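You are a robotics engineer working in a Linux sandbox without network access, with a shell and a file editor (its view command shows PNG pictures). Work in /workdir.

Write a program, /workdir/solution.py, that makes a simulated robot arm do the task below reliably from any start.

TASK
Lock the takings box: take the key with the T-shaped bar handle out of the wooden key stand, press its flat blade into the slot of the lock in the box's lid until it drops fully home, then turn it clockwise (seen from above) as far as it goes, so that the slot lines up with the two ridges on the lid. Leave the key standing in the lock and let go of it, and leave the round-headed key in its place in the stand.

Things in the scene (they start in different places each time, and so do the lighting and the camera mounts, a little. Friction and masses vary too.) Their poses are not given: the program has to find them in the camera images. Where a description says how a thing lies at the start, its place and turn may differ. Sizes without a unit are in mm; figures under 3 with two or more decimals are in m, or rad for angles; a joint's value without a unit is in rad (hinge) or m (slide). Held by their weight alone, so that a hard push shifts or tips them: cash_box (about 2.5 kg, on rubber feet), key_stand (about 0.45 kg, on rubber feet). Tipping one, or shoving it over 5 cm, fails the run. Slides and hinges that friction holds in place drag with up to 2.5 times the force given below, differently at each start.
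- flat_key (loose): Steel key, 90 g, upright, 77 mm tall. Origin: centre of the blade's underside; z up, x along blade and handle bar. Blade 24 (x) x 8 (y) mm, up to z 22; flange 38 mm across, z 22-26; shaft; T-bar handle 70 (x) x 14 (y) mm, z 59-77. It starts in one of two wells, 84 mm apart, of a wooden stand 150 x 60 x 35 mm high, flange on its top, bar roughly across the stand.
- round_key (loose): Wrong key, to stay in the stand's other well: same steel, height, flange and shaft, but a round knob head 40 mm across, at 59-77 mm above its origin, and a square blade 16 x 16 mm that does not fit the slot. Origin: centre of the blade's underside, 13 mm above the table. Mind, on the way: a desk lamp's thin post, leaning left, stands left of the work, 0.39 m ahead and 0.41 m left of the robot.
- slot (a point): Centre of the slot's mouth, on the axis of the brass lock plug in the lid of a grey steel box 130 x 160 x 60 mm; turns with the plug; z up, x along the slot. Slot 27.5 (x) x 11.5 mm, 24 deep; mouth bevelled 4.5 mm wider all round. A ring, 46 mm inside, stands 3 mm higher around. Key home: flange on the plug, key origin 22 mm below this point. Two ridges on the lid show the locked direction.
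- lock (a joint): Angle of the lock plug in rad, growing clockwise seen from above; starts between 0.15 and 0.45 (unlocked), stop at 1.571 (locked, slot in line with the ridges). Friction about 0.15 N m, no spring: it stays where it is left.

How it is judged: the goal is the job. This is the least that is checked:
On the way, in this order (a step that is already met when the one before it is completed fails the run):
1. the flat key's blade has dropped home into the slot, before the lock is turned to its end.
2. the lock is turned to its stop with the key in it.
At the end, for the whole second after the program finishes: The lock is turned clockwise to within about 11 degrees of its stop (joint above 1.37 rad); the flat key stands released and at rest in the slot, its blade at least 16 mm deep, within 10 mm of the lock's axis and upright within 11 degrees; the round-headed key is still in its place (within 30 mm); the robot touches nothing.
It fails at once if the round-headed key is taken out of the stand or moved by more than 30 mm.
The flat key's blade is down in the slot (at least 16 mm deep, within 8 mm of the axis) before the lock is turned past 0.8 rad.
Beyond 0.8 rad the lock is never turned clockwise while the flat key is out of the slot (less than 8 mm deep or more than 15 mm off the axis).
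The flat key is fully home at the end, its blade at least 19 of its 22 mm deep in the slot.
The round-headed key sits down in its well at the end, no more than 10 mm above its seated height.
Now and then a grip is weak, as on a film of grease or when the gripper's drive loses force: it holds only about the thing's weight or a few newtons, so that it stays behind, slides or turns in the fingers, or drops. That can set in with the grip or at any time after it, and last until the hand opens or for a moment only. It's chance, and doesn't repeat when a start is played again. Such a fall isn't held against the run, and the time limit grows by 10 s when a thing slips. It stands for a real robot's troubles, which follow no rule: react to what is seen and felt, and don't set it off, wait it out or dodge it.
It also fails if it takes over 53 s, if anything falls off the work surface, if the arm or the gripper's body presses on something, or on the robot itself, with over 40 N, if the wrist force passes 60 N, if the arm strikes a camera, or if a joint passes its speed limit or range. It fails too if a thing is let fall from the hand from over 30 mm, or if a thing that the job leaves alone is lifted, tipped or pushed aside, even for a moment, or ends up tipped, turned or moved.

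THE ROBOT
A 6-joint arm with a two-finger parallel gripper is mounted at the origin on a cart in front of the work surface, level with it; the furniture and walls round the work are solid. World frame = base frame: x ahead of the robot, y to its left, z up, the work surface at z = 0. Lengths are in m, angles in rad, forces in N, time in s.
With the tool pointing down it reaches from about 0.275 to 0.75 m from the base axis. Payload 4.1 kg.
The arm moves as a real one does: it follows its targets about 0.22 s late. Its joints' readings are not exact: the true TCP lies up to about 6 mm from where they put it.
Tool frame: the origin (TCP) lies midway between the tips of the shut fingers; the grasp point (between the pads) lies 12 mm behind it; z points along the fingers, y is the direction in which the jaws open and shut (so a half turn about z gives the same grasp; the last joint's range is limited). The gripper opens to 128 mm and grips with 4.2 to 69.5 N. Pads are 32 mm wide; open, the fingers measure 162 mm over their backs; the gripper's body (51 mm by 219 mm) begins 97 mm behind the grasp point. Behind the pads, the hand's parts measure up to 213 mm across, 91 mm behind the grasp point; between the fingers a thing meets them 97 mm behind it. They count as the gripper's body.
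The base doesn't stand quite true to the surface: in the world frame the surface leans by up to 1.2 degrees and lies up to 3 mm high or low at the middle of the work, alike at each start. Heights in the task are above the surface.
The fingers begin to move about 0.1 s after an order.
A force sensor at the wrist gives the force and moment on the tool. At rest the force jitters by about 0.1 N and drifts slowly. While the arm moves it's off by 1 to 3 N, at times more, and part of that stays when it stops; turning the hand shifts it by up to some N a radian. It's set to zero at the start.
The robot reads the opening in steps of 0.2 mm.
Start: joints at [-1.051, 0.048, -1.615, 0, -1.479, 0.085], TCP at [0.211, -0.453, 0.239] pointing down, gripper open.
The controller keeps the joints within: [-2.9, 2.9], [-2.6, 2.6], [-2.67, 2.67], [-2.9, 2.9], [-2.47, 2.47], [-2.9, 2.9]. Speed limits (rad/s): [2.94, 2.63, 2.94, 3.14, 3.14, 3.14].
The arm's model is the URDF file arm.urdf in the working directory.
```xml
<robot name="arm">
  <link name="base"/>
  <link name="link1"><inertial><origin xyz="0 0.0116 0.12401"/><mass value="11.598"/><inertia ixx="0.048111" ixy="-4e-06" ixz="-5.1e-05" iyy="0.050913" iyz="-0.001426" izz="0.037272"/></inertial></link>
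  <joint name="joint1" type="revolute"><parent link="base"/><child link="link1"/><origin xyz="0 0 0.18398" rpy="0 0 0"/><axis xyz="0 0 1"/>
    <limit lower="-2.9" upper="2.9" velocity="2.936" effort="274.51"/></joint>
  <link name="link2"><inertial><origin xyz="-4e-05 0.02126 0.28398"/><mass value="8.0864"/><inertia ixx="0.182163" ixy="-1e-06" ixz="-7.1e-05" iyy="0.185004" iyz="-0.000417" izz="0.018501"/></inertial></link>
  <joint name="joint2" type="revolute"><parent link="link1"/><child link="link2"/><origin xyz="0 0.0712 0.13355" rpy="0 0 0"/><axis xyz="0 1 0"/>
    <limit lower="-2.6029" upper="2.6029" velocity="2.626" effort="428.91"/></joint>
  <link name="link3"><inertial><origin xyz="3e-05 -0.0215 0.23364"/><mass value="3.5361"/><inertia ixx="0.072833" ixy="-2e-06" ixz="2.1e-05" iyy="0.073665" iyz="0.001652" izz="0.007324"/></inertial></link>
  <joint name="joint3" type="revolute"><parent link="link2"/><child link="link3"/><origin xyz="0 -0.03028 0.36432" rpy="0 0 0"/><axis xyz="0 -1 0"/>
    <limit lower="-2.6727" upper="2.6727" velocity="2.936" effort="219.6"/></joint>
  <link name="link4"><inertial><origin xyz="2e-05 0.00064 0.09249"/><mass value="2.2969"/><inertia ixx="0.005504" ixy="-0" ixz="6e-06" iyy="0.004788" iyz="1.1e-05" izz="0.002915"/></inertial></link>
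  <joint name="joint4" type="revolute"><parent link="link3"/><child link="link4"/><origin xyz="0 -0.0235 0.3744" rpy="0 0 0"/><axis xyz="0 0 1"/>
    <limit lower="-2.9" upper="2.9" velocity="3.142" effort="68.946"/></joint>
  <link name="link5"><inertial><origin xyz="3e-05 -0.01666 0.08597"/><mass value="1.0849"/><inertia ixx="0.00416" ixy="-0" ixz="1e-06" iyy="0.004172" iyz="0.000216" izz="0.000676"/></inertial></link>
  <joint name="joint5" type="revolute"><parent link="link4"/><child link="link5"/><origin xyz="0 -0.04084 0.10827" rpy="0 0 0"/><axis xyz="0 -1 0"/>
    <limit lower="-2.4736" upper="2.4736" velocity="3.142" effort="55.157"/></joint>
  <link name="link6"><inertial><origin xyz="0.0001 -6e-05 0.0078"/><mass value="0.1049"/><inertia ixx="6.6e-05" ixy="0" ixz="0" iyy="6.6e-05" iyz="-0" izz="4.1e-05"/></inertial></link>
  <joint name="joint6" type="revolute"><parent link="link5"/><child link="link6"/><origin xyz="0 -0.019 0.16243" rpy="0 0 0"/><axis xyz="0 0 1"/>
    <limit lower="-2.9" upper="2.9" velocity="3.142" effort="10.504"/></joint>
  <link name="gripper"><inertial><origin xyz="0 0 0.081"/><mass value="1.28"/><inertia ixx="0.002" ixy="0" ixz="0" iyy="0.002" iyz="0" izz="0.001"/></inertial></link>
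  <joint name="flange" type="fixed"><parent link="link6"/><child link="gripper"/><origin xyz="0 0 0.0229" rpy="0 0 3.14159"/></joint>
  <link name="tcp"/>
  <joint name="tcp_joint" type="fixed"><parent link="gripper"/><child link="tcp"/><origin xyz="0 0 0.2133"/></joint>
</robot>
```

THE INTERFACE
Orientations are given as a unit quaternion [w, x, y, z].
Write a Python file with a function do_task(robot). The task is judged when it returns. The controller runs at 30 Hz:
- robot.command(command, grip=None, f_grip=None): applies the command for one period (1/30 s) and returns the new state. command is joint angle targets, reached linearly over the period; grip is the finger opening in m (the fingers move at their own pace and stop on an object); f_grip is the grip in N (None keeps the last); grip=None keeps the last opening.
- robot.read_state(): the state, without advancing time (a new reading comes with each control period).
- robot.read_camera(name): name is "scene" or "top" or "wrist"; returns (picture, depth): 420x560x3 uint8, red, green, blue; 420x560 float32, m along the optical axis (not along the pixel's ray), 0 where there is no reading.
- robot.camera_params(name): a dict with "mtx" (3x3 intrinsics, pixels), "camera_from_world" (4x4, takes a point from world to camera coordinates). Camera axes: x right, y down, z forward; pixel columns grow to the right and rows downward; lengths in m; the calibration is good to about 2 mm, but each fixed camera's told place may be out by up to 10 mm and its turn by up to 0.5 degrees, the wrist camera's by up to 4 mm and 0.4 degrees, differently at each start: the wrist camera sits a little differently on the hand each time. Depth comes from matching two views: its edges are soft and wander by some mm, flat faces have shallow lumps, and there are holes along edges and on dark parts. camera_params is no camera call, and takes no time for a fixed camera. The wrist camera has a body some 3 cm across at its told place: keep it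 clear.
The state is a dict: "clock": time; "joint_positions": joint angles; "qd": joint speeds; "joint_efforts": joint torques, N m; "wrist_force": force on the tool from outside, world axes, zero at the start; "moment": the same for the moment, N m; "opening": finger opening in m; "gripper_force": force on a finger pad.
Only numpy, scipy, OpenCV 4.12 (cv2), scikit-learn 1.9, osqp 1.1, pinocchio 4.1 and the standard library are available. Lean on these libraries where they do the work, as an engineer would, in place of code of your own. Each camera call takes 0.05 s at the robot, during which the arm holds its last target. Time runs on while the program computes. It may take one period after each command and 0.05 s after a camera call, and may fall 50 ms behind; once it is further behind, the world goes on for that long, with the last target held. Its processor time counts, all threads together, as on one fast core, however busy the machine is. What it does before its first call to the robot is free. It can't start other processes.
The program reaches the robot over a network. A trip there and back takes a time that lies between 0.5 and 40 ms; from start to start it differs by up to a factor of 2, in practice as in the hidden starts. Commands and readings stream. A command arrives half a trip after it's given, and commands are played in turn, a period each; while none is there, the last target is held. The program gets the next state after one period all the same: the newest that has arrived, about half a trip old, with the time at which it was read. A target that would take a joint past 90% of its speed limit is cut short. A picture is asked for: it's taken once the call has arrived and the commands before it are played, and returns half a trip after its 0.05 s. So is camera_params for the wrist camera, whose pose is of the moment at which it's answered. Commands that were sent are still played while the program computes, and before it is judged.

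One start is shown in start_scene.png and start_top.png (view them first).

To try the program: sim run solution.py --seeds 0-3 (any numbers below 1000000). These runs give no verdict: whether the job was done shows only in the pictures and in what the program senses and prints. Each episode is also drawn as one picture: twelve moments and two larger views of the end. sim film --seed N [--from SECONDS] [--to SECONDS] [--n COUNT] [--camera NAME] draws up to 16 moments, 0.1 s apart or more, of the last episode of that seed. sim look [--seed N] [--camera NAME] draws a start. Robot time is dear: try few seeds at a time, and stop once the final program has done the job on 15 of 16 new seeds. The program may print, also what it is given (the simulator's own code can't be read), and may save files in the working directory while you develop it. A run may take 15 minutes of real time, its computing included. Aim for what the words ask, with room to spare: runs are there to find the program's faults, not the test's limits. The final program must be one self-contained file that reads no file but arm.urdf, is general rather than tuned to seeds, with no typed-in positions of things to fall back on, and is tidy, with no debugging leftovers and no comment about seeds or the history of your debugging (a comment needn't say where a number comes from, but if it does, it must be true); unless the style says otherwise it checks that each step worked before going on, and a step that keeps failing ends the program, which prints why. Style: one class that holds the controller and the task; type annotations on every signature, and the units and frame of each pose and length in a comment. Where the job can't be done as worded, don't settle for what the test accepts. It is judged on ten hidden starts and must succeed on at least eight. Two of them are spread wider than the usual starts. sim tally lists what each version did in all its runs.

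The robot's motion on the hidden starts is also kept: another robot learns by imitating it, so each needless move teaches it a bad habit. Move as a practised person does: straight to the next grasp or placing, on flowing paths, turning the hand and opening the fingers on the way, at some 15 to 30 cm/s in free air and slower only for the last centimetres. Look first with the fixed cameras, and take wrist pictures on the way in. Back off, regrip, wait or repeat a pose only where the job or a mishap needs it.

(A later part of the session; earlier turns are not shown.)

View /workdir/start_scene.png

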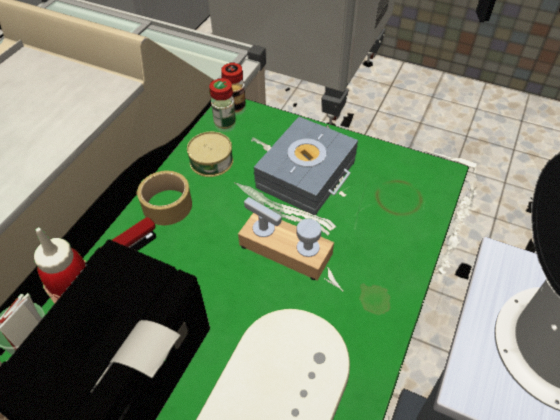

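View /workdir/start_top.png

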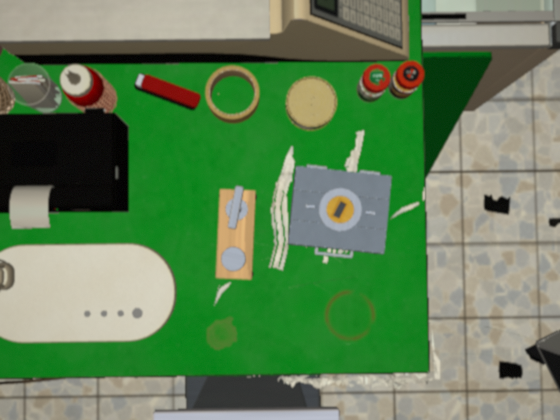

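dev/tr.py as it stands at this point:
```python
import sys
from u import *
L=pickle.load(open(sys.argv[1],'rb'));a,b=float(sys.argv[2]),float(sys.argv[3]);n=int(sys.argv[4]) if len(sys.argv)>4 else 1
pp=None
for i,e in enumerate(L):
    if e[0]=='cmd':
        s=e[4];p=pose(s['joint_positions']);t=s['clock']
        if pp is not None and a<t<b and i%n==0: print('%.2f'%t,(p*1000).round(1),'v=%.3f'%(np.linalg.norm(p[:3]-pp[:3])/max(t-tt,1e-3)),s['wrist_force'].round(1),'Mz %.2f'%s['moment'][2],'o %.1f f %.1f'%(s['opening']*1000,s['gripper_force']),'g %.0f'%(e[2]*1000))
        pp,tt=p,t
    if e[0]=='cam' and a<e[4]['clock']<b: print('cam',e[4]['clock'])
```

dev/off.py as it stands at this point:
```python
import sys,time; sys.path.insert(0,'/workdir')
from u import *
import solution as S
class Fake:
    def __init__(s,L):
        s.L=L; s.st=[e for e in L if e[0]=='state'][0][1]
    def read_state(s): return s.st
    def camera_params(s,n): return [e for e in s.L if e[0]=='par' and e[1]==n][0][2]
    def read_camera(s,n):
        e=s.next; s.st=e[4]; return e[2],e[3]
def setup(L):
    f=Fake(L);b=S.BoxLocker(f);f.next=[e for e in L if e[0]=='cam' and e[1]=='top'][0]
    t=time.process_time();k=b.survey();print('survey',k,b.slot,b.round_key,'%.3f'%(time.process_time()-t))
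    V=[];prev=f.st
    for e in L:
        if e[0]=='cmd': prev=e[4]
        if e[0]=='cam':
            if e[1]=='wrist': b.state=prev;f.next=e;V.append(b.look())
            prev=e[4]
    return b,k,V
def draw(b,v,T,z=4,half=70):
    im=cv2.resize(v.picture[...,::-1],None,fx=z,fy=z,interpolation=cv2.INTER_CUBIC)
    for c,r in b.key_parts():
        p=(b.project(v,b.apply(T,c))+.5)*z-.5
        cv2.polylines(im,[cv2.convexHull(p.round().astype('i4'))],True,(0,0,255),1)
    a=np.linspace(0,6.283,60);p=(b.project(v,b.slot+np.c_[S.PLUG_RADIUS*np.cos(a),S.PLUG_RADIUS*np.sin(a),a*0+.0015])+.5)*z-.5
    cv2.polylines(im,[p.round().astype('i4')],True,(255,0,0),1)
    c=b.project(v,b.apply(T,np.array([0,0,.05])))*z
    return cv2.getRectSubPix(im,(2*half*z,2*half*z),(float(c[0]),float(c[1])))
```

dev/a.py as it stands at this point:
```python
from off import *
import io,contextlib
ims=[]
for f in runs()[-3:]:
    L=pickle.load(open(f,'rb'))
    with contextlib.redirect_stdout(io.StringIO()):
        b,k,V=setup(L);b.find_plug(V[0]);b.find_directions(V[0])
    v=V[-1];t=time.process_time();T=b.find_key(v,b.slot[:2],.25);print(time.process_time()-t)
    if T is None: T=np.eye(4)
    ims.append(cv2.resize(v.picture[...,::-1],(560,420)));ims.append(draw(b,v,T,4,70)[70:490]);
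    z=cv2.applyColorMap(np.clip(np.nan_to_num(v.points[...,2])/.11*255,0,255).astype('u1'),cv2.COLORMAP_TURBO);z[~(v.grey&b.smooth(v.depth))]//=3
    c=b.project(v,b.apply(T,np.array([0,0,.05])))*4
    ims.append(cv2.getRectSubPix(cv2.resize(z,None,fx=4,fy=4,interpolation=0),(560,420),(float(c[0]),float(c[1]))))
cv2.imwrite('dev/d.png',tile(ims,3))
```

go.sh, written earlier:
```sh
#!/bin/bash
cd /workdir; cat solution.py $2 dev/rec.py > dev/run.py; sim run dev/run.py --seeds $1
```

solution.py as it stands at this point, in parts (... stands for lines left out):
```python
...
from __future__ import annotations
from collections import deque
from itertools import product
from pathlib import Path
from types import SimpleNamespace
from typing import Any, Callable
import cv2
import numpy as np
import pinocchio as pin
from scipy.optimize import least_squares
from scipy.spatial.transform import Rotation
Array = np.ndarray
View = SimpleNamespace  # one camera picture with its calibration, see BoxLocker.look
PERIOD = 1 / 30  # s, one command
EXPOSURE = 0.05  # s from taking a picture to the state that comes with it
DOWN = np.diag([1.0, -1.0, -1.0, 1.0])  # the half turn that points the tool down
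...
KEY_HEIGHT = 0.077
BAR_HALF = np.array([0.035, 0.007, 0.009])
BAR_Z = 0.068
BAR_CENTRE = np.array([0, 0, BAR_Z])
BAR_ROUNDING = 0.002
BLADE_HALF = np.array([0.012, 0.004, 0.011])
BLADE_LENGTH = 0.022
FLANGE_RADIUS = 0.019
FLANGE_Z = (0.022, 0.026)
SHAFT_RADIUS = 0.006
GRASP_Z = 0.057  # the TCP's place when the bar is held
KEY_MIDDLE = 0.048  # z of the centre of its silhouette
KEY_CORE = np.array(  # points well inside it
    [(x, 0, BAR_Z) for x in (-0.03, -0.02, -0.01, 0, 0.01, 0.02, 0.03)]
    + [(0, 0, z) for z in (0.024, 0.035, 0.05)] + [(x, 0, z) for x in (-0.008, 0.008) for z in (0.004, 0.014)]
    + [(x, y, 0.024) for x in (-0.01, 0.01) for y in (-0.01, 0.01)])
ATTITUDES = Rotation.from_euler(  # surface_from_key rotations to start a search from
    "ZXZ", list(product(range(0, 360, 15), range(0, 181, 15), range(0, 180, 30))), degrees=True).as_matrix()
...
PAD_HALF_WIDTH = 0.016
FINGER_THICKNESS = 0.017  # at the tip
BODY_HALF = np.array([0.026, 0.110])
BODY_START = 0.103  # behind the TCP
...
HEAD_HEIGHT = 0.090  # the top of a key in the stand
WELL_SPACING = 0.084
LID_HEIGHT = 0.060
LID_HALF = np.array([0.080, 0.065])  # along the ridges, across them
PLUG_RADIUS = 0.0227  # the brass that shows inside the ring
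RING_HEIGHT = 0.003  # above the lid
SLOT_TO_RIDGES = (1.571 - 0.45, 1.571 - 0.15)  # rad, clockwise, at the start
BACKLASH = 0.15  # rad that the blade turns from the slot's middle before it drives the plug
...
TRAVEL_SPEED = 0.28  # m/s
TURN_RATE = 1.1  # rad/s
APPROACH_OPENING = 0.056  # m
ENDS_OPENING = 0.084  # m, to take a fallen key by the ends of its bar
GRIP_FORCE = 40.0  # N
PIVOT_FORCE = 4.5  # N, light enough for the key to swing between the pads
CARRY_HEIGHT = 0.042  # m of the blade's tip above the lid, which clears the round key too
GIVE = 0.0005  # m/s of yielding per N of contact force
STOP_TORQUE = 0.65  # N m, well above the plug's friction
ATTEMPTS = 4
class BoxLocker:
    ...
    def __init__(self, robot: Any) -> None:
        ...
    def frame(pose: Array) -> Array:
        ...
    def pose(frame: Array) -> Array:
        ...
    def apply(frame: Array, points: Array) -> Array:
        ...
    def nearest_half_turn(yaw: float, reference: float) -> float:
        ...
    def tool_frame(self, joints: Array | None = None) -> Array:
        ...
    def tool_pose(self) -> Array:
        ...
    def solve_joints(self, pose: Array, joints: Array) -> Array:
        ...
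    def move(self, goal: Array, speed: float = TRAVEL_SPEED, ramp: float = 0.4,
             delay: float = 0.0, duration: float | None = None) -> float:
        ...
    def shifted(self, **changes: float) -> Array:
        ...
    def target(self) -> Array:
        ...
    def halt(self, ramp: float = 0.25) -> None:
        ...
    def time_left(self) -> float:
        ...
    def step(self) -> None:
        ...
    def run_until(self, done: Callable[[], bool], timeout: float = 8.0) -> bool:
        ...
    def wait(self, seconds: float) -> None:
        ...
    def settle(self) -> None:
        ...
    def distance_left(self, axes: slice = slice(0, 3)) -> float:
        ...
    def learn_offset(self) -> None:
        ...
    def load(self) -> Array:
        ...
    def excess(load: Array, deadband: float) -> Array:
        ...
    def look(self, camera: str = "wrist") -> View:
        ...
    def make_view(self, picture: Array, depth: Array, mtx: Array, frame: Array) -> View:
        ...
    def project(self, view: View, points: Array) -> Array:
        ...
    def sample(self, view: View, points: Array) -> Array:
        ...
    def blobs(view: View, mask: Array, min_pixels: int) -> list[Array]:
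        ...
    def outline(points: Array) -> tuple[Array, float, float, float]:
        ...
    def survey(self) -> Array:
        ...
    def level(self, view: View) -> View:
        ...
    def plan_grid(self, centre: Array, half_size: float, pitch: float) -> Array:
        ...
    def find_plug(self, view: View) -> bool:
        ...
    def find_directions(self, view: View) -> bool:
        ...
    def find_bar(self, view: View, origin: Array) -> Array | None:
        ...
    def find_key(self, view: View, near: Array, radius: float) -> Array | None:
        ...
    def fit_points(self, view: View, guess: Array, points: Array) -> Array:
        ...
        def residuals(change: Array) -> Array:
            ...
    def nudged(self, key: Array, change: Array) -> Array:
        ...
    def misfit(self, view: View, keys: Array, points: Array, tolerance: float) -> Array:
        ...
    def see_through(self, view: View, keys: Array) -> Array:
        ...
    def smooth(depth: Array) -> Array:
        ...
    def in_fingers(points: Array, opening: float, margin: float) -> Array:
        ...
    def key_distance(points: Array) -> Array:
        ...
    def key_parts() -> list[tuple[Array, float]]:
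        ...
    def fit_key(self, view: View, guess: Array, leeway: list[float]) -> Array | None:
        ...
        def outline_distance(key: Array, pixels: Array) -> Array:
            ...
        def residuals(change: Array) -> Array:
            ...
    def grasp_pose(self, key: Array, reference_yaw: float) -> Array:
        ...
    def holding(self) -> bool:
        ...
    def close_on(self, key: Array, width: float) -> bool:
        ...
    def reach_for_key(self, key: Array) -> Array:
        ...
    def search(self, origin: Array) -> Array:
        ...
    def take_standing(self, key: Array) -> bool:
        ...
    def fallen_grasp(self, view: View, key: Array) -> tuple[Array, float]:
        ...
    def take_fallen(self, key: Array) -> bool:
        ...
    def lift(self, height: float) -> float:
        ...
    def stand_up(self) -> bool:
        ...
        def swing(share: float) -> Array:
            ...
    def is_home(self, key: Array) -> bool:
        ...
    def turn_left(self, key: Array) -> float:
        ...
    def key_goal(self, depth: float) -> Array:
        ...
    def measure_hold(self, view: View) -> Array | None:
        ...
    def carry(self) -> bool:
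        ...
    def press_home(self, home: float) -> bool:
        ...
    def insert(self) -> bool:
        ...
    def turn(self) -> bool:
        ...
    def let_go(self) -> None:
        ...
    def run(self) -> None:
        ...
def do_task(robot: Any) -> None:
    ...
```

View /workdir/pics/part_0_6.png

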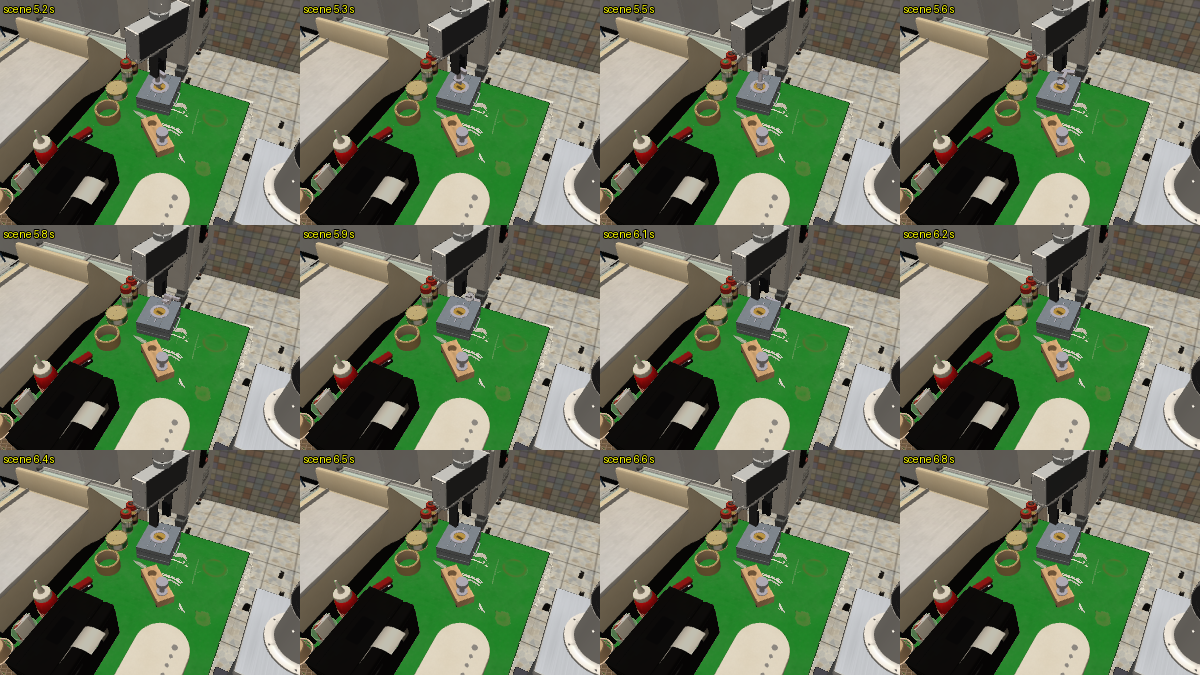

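```bash
cd /workdir; sed -i 's/^SHAFT_RADIUS = 0.006/SHAFT_RADIUS = 0.007/' solution.py; sed -i 's/^SHARE=None/SHARE=0.77/' dev/drop.py; dev/go.sh 7 dev/drop.py | grep -v "key \[\|plug\|dirs\|hyp";  sed -i 's/^SHARE=.*/SHARE=0.3/' dev/drop.py; dev/go.sh 8 dev/drop.py | grep -v "key \[\|plug\|dirs\|hyp"
```

```text
seed 7: ran (35.28 s, 0.33 s of it while the program computed)
  peaks (forces smoothed over 0.04 s; joint_speed as a share of its limit): {'wrist_N': 31.13, 'joint_speed': 0.35}
  printed:
    DROP at 0.77
    hold [-4.0000e-04 -2.0000e-04 -5.7000e-02 -3.1416e+00 -5.5000e-03  2.5000e-03] [-0.0008 -0.0007 -0.0002  0.      0.      0.    ]
    found [ 0.4156 -0.1826  0.0822 -0.511   0.0133  1.7967] [ 0.0024 -0.0007  0.0245] 1.509 8.0417
    Trying again: the key slipped on its way home.
    fallen grasp 0 -0.2 2 [ 0.383 -0.24   0.063 -2.082  0.    -0.013] [ 0.383 -0.24   0.067]
    fallen grasp 0 -0.2 0 [ 0.385 -0.244  0.066 -2.028  0.    -0.009] [ 0.385 -0.244  0.067]
    droop -0.2717182903050119 [[ 0.006  0.268  0.963 -0.069]
     [-1.    -0.003  0.007 -0.002]
     [ 0.005 -0.963  0.268 -0.02 ]
     [ 0.     0.     0.     1.   ]]
    hold [-0.003   0.0038 -0.069   1.5634 -0.0017  0.0824] [-0.0031 -0.0073  0.0032  0.0045 -0.0823  0.0051]
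    hold [-0.0066  0.0017 -0.0685  1.5792  0.002   0.1367] [ 0.0005 -0.0001 -0.0001 -0.0049 -0.0066  0.0003]
    turn True -0.055 [ 1.15  0.89 -3.62  0.72]
    found [ 4.1880e-01 -1.8100e-01  3.6100e-02  1.1452e+00  4.0000e-04 -6.4100e-02] [ 0.0075  0.0012 -0.0218] 0.024 33.975
    The box is locked.
    data/run_1799216694843.pkl
seed 7 drawn, picture: /workdir/pics/film_11_7.png
1 run
seed 8: ran (33.07 s, 0.55 s of it while the program computed)
  peaks (forces smoothed over 0.04 s; joint_speed as a share of its limit): {'wrist_N': 10.72, 'joint_speed': 0.34}
  printed:
    DROP at 0.3
    found [ 4.9910e-01 -5.1800e-02  2.0000e-04  3.0572e+00 -5.6300e-02  1.0149e+00] [-0.0393  0.0847 -0.0555] 1.672 7.75
    Trying again: the key slipped on its way home.
    fallen grasp 0 0.6 1 [ 0.506  0.006  0.035  1.472 -0.25   0.058] [0.506 0.006 0.036]
    fallen grasp 0 -0.2 0 [0.501 0.003 0.036 1.538 0.    0.029] [0.501 0.003 0.037]
    droop 0.5489496983809664 [[-0.013 -0.522  0.853 -0.059]
     [-1.     0.003 -0.013 -0.001]
     [ 0.005 -0.853 -0.522  0.034]
     [ 0.     0.     0.     1.   ]]
    hold [-4.0000e-04  1.8000e-03 -7.0500e-02  1.5637e+00  1.8200e-02  5.4800e-02] [-0.0041 -0.0092  0.0038  0.0098 -0.0549  0.0047]
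    turn True -0.073 [ 0.85  4.92 -7.36  0.69]
    found [ 0.5417 -0.1386  0.0341  1.4004  0.0039 -0.0665] [ 0.0066  0.0026 -0.0219] 0.015 31.7667
    The box is locked.
    data/run_1799216795127.pkl
seed 8 drawn, picture: /workdir/pics/film_12_8.png
1 run
```

```bash
cd /workdir; sim film --seed 7 --from 9 --to 27 --n 16; python dev/tr.py data/run_1799216694843.pkl 8 34 8
cat > dev/a.py <<'E'
from off import *
ims=[]
for f in runs()[-2:]:
    L=pickle.load(open(f,'rb'));C=[e for e in L if e[0]=='cam' and e[1]=='wrist']
    print([e[4]['clock'] for e in C])
    ims+=[cv2.resize(e[2][100:340,140:440,::-1],None,fx=1.4,fy=1.4,interpolation=cv2.INTER_CUBIC) for e in C[4:]]
cv2.imwrite('dev/d.png',tile(ims,4))
E
python dev/a.py
```

View /workdir/dev/d.png

```text
picture: /workdir/pics/part_1_7.png
cam 8.0417
8.41 [ 385.7 -166.6  185.4 -551.8] v=0.002 [-1.6  1.6 -0.1] Mz 0.04 o 83.9 f 0.0 g 84
8.68 [ 384.8 -172.7  183.6 -686.3] v=0.044 [-1.   1.3  0.1] Mz 0.02 o 83.9 f 0.0 g 84
8.94 [ 383.6 -186.3  178.3 -952.8] v=0.058 [-0.9  0.3  0.5] Mz 0.02 o 83.9 f 0.0 g 84
9.21 [  382.4  -200.8   173.  -1243.2] v=0.058 [ 0.8 -0.7 -1.7] Mz -0.00 o 83.9 f 0.0 g 84
9.47 [  381.2  -215.4   167.7 -1536.1] v=0.059 [-0.3 -1.9 -1.1] Mz -0.01 o 83.9 f 0.0 g 84
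9.74 [  380.   -229.9   162.3 -1827.6] v=0.057 [ 0.3 -2.4 -0.4] Mz -0.02 o 83.9 f 0.0 g 84
10.01 [  379.   -240.2   158.1 -2030.4] v=0.025 [ 0.3 -2.1  0.2] Mz -0.01 o 83.9 f 0.0 g 84
cam 10.1417
10.43 [  379.9  -242.3   157.9 -2079.7] v=0.002 [-0.  -2.8 -0.1] Mz -0.02 o 83.9 f 0.0 g 84
10.69 [  381.1  -243.3   155.7 -2075.4] v=0.025 [-0.7 -2.5  0.8] Mz -0.01 o 83.9 f 0.0 g 84
10.96 [  381.8  -244.8   140.8 -2049.5] v=0.067 [ 0.5 -2.4 -0.9] Mz -0.01 o 83.9 f 0.0 g 84
11.22 [  383.4  -246.3   126.8 -2031.3] v=0.049 [-0.8 -3.   0.3] Mz -0.02 o 83.9 f 0.0 g 84
11.49 [  383.4  -246.3   108.3 -2028.6] v=0.081 [ 0.2 -2.5 -0.1] Mz -0.01 o 83.9 f 0.0 g 84
11.76 [  383.6  -245.8    87.  -2028.1] v=0.078 [-0.2 -3.6  0.1] Mz -0.01 o 83.9 f 0.0 g 84
12.03 [  383.6  -245.2    70.8 -2027.7] v=0.038 [-0.  -2.6 -0.4] Mz -0.01 o 83.9 f 0.0 g 84
12.29 [  384.5  -245.5    65.8 -2027.5] v=0.013 [ 0.4 -2.9 -0.1] Mz -0.01 o 83.9 f 0.0 g 84
12.56 [  384.1  -245.2    61.8 -2027.6] v=0.014 [-0.1 -2.9 -0.2] Mz -0.00 o 83.9 f 0.0 g 84
12.82 [  384.1  -245.2    60.4 -2027.6] v=0.001 [ 0.1 -2.5  0.2] Mz 0.00 o 83.9 f 0.0 g 84
13.09 [  384.2  -245.2    60.4 -2027.5] v=0.001 [ 0.  -2.6  0.5] Mz 0.00 o 69.6 f 40.1 g 0
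13.36 [  383.7  -244.9    60.5 -2027.6] v=0.015 [ 0.4 -3.  -1.3] Mz -0.01 o 69.6 f 40.0 g 0
13.62 [  382.9  -244.3    84.5 -2026.6] v=0.169 [ 0.3 -2.6 -2.2] Mz -0.02 o 69.6 f 40.0 g 0
13.89 [  385.7  -246.5   129.8 -2026.2] v=0.129 [-0.3 -2.9 -1.6] Mz -0.01 o 69.6 f 40.0 g 0
14.16 [  382.6  -246.    140.3 -2027.2] v=0.015 [-0.4 -2.8 -1. ] Mz 0.00 o 69.6 f 40.0 g 0
cam 14.3667
14.43 [  382.1  -246.    141.3 -2027.5] v=0.004 [-0.1 -3.1 -1.1] Mz -0.01 o 69.6 f 40.0 g 0
14.70 [  381.6  -249.    142.8 -2028.8] v=0.027 [-0.4 -2.9 -0.6] Mz -0.01 o 69.6 f 40.0 g 0
14.97 [  377.9  -262.    142.6 -2009.2] v=0.072 [ 0.1 -3.   0.4] Mz 0.01 o 69.6 f 40.0 g 0
15.23 [  372.3  -283.8   141.7 -1967. ] v=0.092 [ 2.  -2.1 -1.1] Mz 0.02 o 69.6 f 40.0 g 0
15.50 [  366.9  -308.1   140.5 -1923.5] v=0.087 [ 0.5 -0.1 -1.7] Mz 0.02 o 69.6 f 40.0 g 0
15.77 [  364.   -323.2   137.7 -1885.7] v=0.034 [ 1.5 -0.7 -2. ] Mz 0.02 o 69.6 f 40.0 g 0
16.03 [  366.4  -327.5   129.9 -1897.2] v=0.071 [ 0.1 -0.2 -0.3] Mz 0.04 o 69.6 f 40.0 g 0
16.30 [  365.5  -327.6    99.6 -1889.9] v=0.125 [ 0.8 -0.5 -2. ] Mz 0.04 o 69.6 f 40.0 g 0
16.57 [  365.1  -325.6    75.8 -1884.4] v=0.053 [ 0.8 -0.3 -2.4] Mz 0.01 o 69.6 f 40.0 g 0
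16.83 [  370.2  -318.2    72.9 -1890.9] v=0.029 [ 1.4 -0.3 -2. ] Mz 0.07 o 69.9 f 4.4 g 0
17.10 [  369.8  -315.4    71.9 -1888. ] v=0.009 [ 0.9 -0.5 -2.3] Mz -0.00 o 69.9 f 4.5 g 0
17.37 [  369.8  -313.7    73.7 -1884.6] v=0.020 [ 1.  -1.2 -1.7] Mz 0.03 o 69.9 f 4.5 g 0
17.63 [  370.7  -310.6    79.7 -1884.9] v=0.029 [ 1.  -1.7 -2.3] Mz 0.02 o 69.9 f 4.5 g 0
17.90 [  371.1  -304.9    86.4 -1881.3] v=0.039 [ 1.  -1.1 -2. ] Mz 0.02 o 69.9 f 4.5 g 0
18.17 [  373.2  -297.3    94.1 -1879.8] v=0.042 [ 0.7 -1.2 -1.7] Mz 0.01 o 69.9 f 4.5 g 0
18.43 [  376.4  -288.7   100.6 -1877.9] v=0.043 [ 0.1 -2.   0.1] Mz 0.00 o 69.9 f 4.5 g 0
18.70 [  379.3  -280.3   105.3 -1876. ] v=0.036 [-0.2 -1.8 -1.3] Mz -0.00 o 69.9 f 4.5 g 0
18.97 [  382.1  -273.7   108.6 -1874.2] v=0.025 [ 0.1 -3.1 -0.8] Mz -0.00 o 69.9 f 4.5 g 0
19.23 [  383.7  -269.3   109.3 -1872.3] v=0.014 [ 0.1 -3.  -0.6] Mz -0.02 o 69.9 f 4.5 g 0
19.50 [  384.   -267.1   108.3 -1869.5] v=0.005 [-0.5 -4.4 -1. ] Mz -0.03 o 69.4 f 40.0 g 0
19.77 [  383.8  -267.    109.  -1868.9] v=0.012 [-0.2 -4.4 -1.8] Mz -0.03 o 69.4 f 40.0 g 0
20.03 [  381.8  -271.1   123.7 -1870.3] v=0.107 [ 0.3 -2.6 -1.6] Mz -0.02 o 69.4 f 40.0 g 0
20.30 [  383.4  -273.    153.1 -1839.9] v=0.078 [-0.5 -2.3  0.5] Mz -0.01 o 69.4 f 40.0 g 0
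20.57 [  384.2  -267.6   160.5 -1670.5] v=0.031 [-0.3 -2.4 -1.1] Mz -0.02 o 69.4 f 40.0 g 0
20.83 [  387.2  -258.8   161.5 -1397.8] v=0.037 [1.2 0.2 0.4] Mz 0.00 o 69.4 f 40.0 g 0
21.10 [  390.4  -249.5   161.7 -1106.7] v=0.037 [-0.1  0.4 -0.9] Mz -0.01 o 69.4 f 40.0 g 0
21.37 [ 393.5 -240.2  161.9 -813.6] v=0.037 [-0.1  1.6 -1. ] Mz 0.00 o 69.4 f 40.0 g 0
21.63 [ 396.5 -230.8  162.1 -520.4] v=0.037 [-1.8  1.6 -2.6] Mz 0.01 o 69.4 f 40.0 g 0
21.90 [ 399.5 -221.4  162.3 -227.1] v=0.037 [-2.   1.  -0.3] Mz 0.03 o 69.4 f 40.0 g 0
22.17 [ 402.7 -212.1  162.5   66.2] v=0.037 [-3.8  1.7 -0.1] Mz 0.04 o 69.4 f 40.0 g 0
22.43 [ 405.9 -202.9  162.7  359.7] v=0.037 [-3.   0.9 -0.2] Mz 0.06 o 69.4 f 40.0 g 0
22.70 [ 409.  -193.8  162.9  652.9] v=0.036 [-4.5  0.9 -1.7] Mz 0.07 o 69.4 f 40.0 g 0
22.97 [ 411.8 -186.   162.9  905.4] v=0.025 [-6.  -0.1 -0.8] Mz 0.08 o 69.4 f 40.0 g 0
cam 23.1667
23.23 [ 413.6 -182.8  157.5 1011.5] v=0.040 [-5.2  0.5 -0.6] Mz 0.08 o 69.4 f 40.0 g 0
23.50 [ 412.9 -181.1  147.4 1030.2] v=0.025 [-5.7  0.1 -1.9] Mz 0.08 o 69.4 f 40.0 g 0
23.77 [ 412.3 -184.6  143.4 1032.8] v=0.029 [-5.5  0.3 -0.9] Mz 0.09 o 69.4 f 40.0 g 0
24.03 [ 410.4 -188.7  138.5 1032.3] v=0.016 [-6.2 -0.9 -1.3] Mz 0.10 o 69.4 f 40.0 g 0
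24.30 [ 410.8 -188.3  131.7 1035.6] v=0.037 [-5.2 -0.2  0. ] Mz 0.10 o 69.4 f 40.0 g 0
24.57 [ 410.6 -188.1  123.6 1035.6] v=0.020 [-6.1 -0.4 -1.1] Mz 0.08 o 69.4 f 40.0 g 0
24.83 [ 411.  -188.   122.4 1035.5] v=0.003 [-9.8  3.3 18.1] Mz 0.21 o 69.4 f 40.0 g 0
25.10 [ 410.3 -187.7  123.5 1035.5] v=0.008 [-6.  -0.4 -1. ] Mz 0.08 o 69.4 f 40.0 g 0
25.37 [ 411.2 -188.1  123.  1035.1] v=0.013 [-5.9  0.1  2.4] Mz 0.09 o 69.4 f 40.0 g 0
25.63 [ 411.3 -188.2  122.4 1035. ] v=0.006 [-7.6  1.9 15.6] Mz 0.16 o 69.4 f 40.0 g 0
25.90 [ 409.9 -187.7  123.7 1034.8] v=0.005 [-5.9 -0.1 -1.1] Mz 0.08 o 69.4 f 40.0 g 0
26.17 [ 410.8 -188.2  122.5 1034.6] v=0.012 [-7.2  1.6 18.1] Mz 0.13 o 69.4 f 40.0 g 0
cam 26.4667
26.70 [ 409.4 -187.6  123.8 1034.4] v=0.008 [-5.7 -0.5 -1.2] Mz 0.08 o 69.4 f 40.0 g 0
26.97 [ 409.2 -187.5  134.3 1034.8] v=0.073 [-6.2 -1.2 -2.3] Mz 0.10 o 69.4 f 40.0 g 0
27.23 [ 410.6 -188.4  157.3 1036.4] v=0.071 [-4.5 -0.2 -0.9] Mz 0.09 o 69.4 f 40.0 g 0
27.50 [ 408.8 -188.1  163.8 1032.3] v=0.010 [-6.2  0.  -1.3] Mz 0.10 o 69.4 f 40.0 g 0
27.77 [ 408.1 -188.2  164.6 1027.1] v=0.002 [-5.9 -0.3 -1. ] Mz 0.09 o 69.4 f 40.0 g 0
cam 28.075
28.31 [ 408.2 -187.5  150.6 1024.6] v=0.042 [-5.4  0.1 -0.6] Mz 0.09 o 69.4 f 40.0 g 0
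28.57 [ 408.5 -187.4  135.4 1020.4] v=0.058 [-6.3  0.3 -1. ] Mz 0.09 o 69.4 f 40.0 g 0
28.84 [ 409.  -187.3  125.4 1019.6] v=0.024 [-5.4  0.  -0.9] Mz 0.08 o 69.4 f 40.0 g 0
29.11 [ 409.4 -187.5  119.5 1019.5] v=0.025 [-5.7  0.1 -0.8] Mz 0.11 o 69.4 f 40.0 g 0
29.38 [ 409.3 -187.4  113.3 1019.1] v=0.022 [-5.4 -0.6 -0.6] Mz 0.10 o 69.4 f 40.0 g 0
29.64 [ 409.4 -187.2  107.6 1019.2] v=0.020 [-6.4 -0.5 -1. ] Mz 0.10 o 69.4 f 40.0 g 0
29.91 [ 409.5 -187.1  103.8 1019.5] v=0.009 [-5.9 -0.5 -1.5] Mz 0.09 o 69.4 f 40.0 g 0
30.18 [ 409.7 -187.   101.8 1019.6] v=0.008 [-6.  -0.5 -1. ] Mz 0.10 o 69.4 f 40.0 g 0
30.44 [ 409.8 -187.1  101.  1018.3] v=0.001 [-8.2  0.  13.3] Mz 0.21 o 69.4 f 40.0 g 0
30.71 [ 409.3 -186.7  101.3  939.5] v=0.006 [-5.7 -0.4 -1.2] Mz 0.10 o 69.4 f 40.0 g 0
30.98 [ 408.6 -186.3  101.6  738.4] v=0.003 [-4.8 -1.4 -6.4] Mz 0.28 o 69.4 f 40.0 g 0
31.24 [ 408.  -185.7  101.6  502. ] v=0.003 [-5.5 -0.2 -3.9] Mz 0.28 o 69.4 f 40.0 g 0
31.51 [ 407.8 -185.1  101.6  261.6] v=0.003 [-4.2  1.  -2. ] Mz 0.31 o 69.4 f 40.0 g 0
31.77 [ 407.6 -184.4  101.6   21. ] v=0.003 [-3.6  0.9 -1.7] Mz 0.31 o 69.4 f 40.0 g 0
32.04 [ 407.7 -183.6  101.7 -218.5] v=0.002 [-2.7  1.4 -0.9] Mz 0.30 o 69.4 f 40.0 g 0
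32.31 [ 407.9 -183.   101.7 -395.3] v=0.002 [-2.5  1.2 -1.1] Mz 0.25 o 69.4 f 40.0 g 0
32.58 [ 408.  -182.9  101.7 -476.6] v=0.001 [-2.   1.8 -1.5] Mz 0.29 o 69.4 f 40.0 g 0
32.84 [ 408.  -182.9  101.8 -527.8] v=0.000 [-0.2  3.3 -5.8] Mz 1.00 o 69.4 f 40.0 g 84
33.11 [ 408.  -183.7  102.2 -520.5] v=0.004 [-1.7  1.4 -0.1] Mz 0.03 o 83.7 f 0.0 g 84
33.38 [ 407.4 -183.4  106.5 -516.5] v=0.044 [-0.8  1.3 -1.2] Mz 0.03 o 83.9 f 0.0 g 84
33.64 [ 408.6 -184.2  131.2 -516. ] v=0.109 [-3.3  1.2 -0.9] Mz 0.03 o 83.9 f 0.0 g 84
33.91 [ 408.3 -184.4  147.3 -516. ] v=0.018 [-2.   1.4  0.1] Mz 0.03 o 83.9 f 0.0 g 84
cam 33.975
[1.6167, 2.55, 5.6917, 6.975, 8.0417, 10.1417, 14.3667, 23.1667, 26.4667, 28.075, 33.975]
[1.9417, 2.625, 6.575, 7.75, 10.5083, 14.85, 25.425, 31.7667]
```

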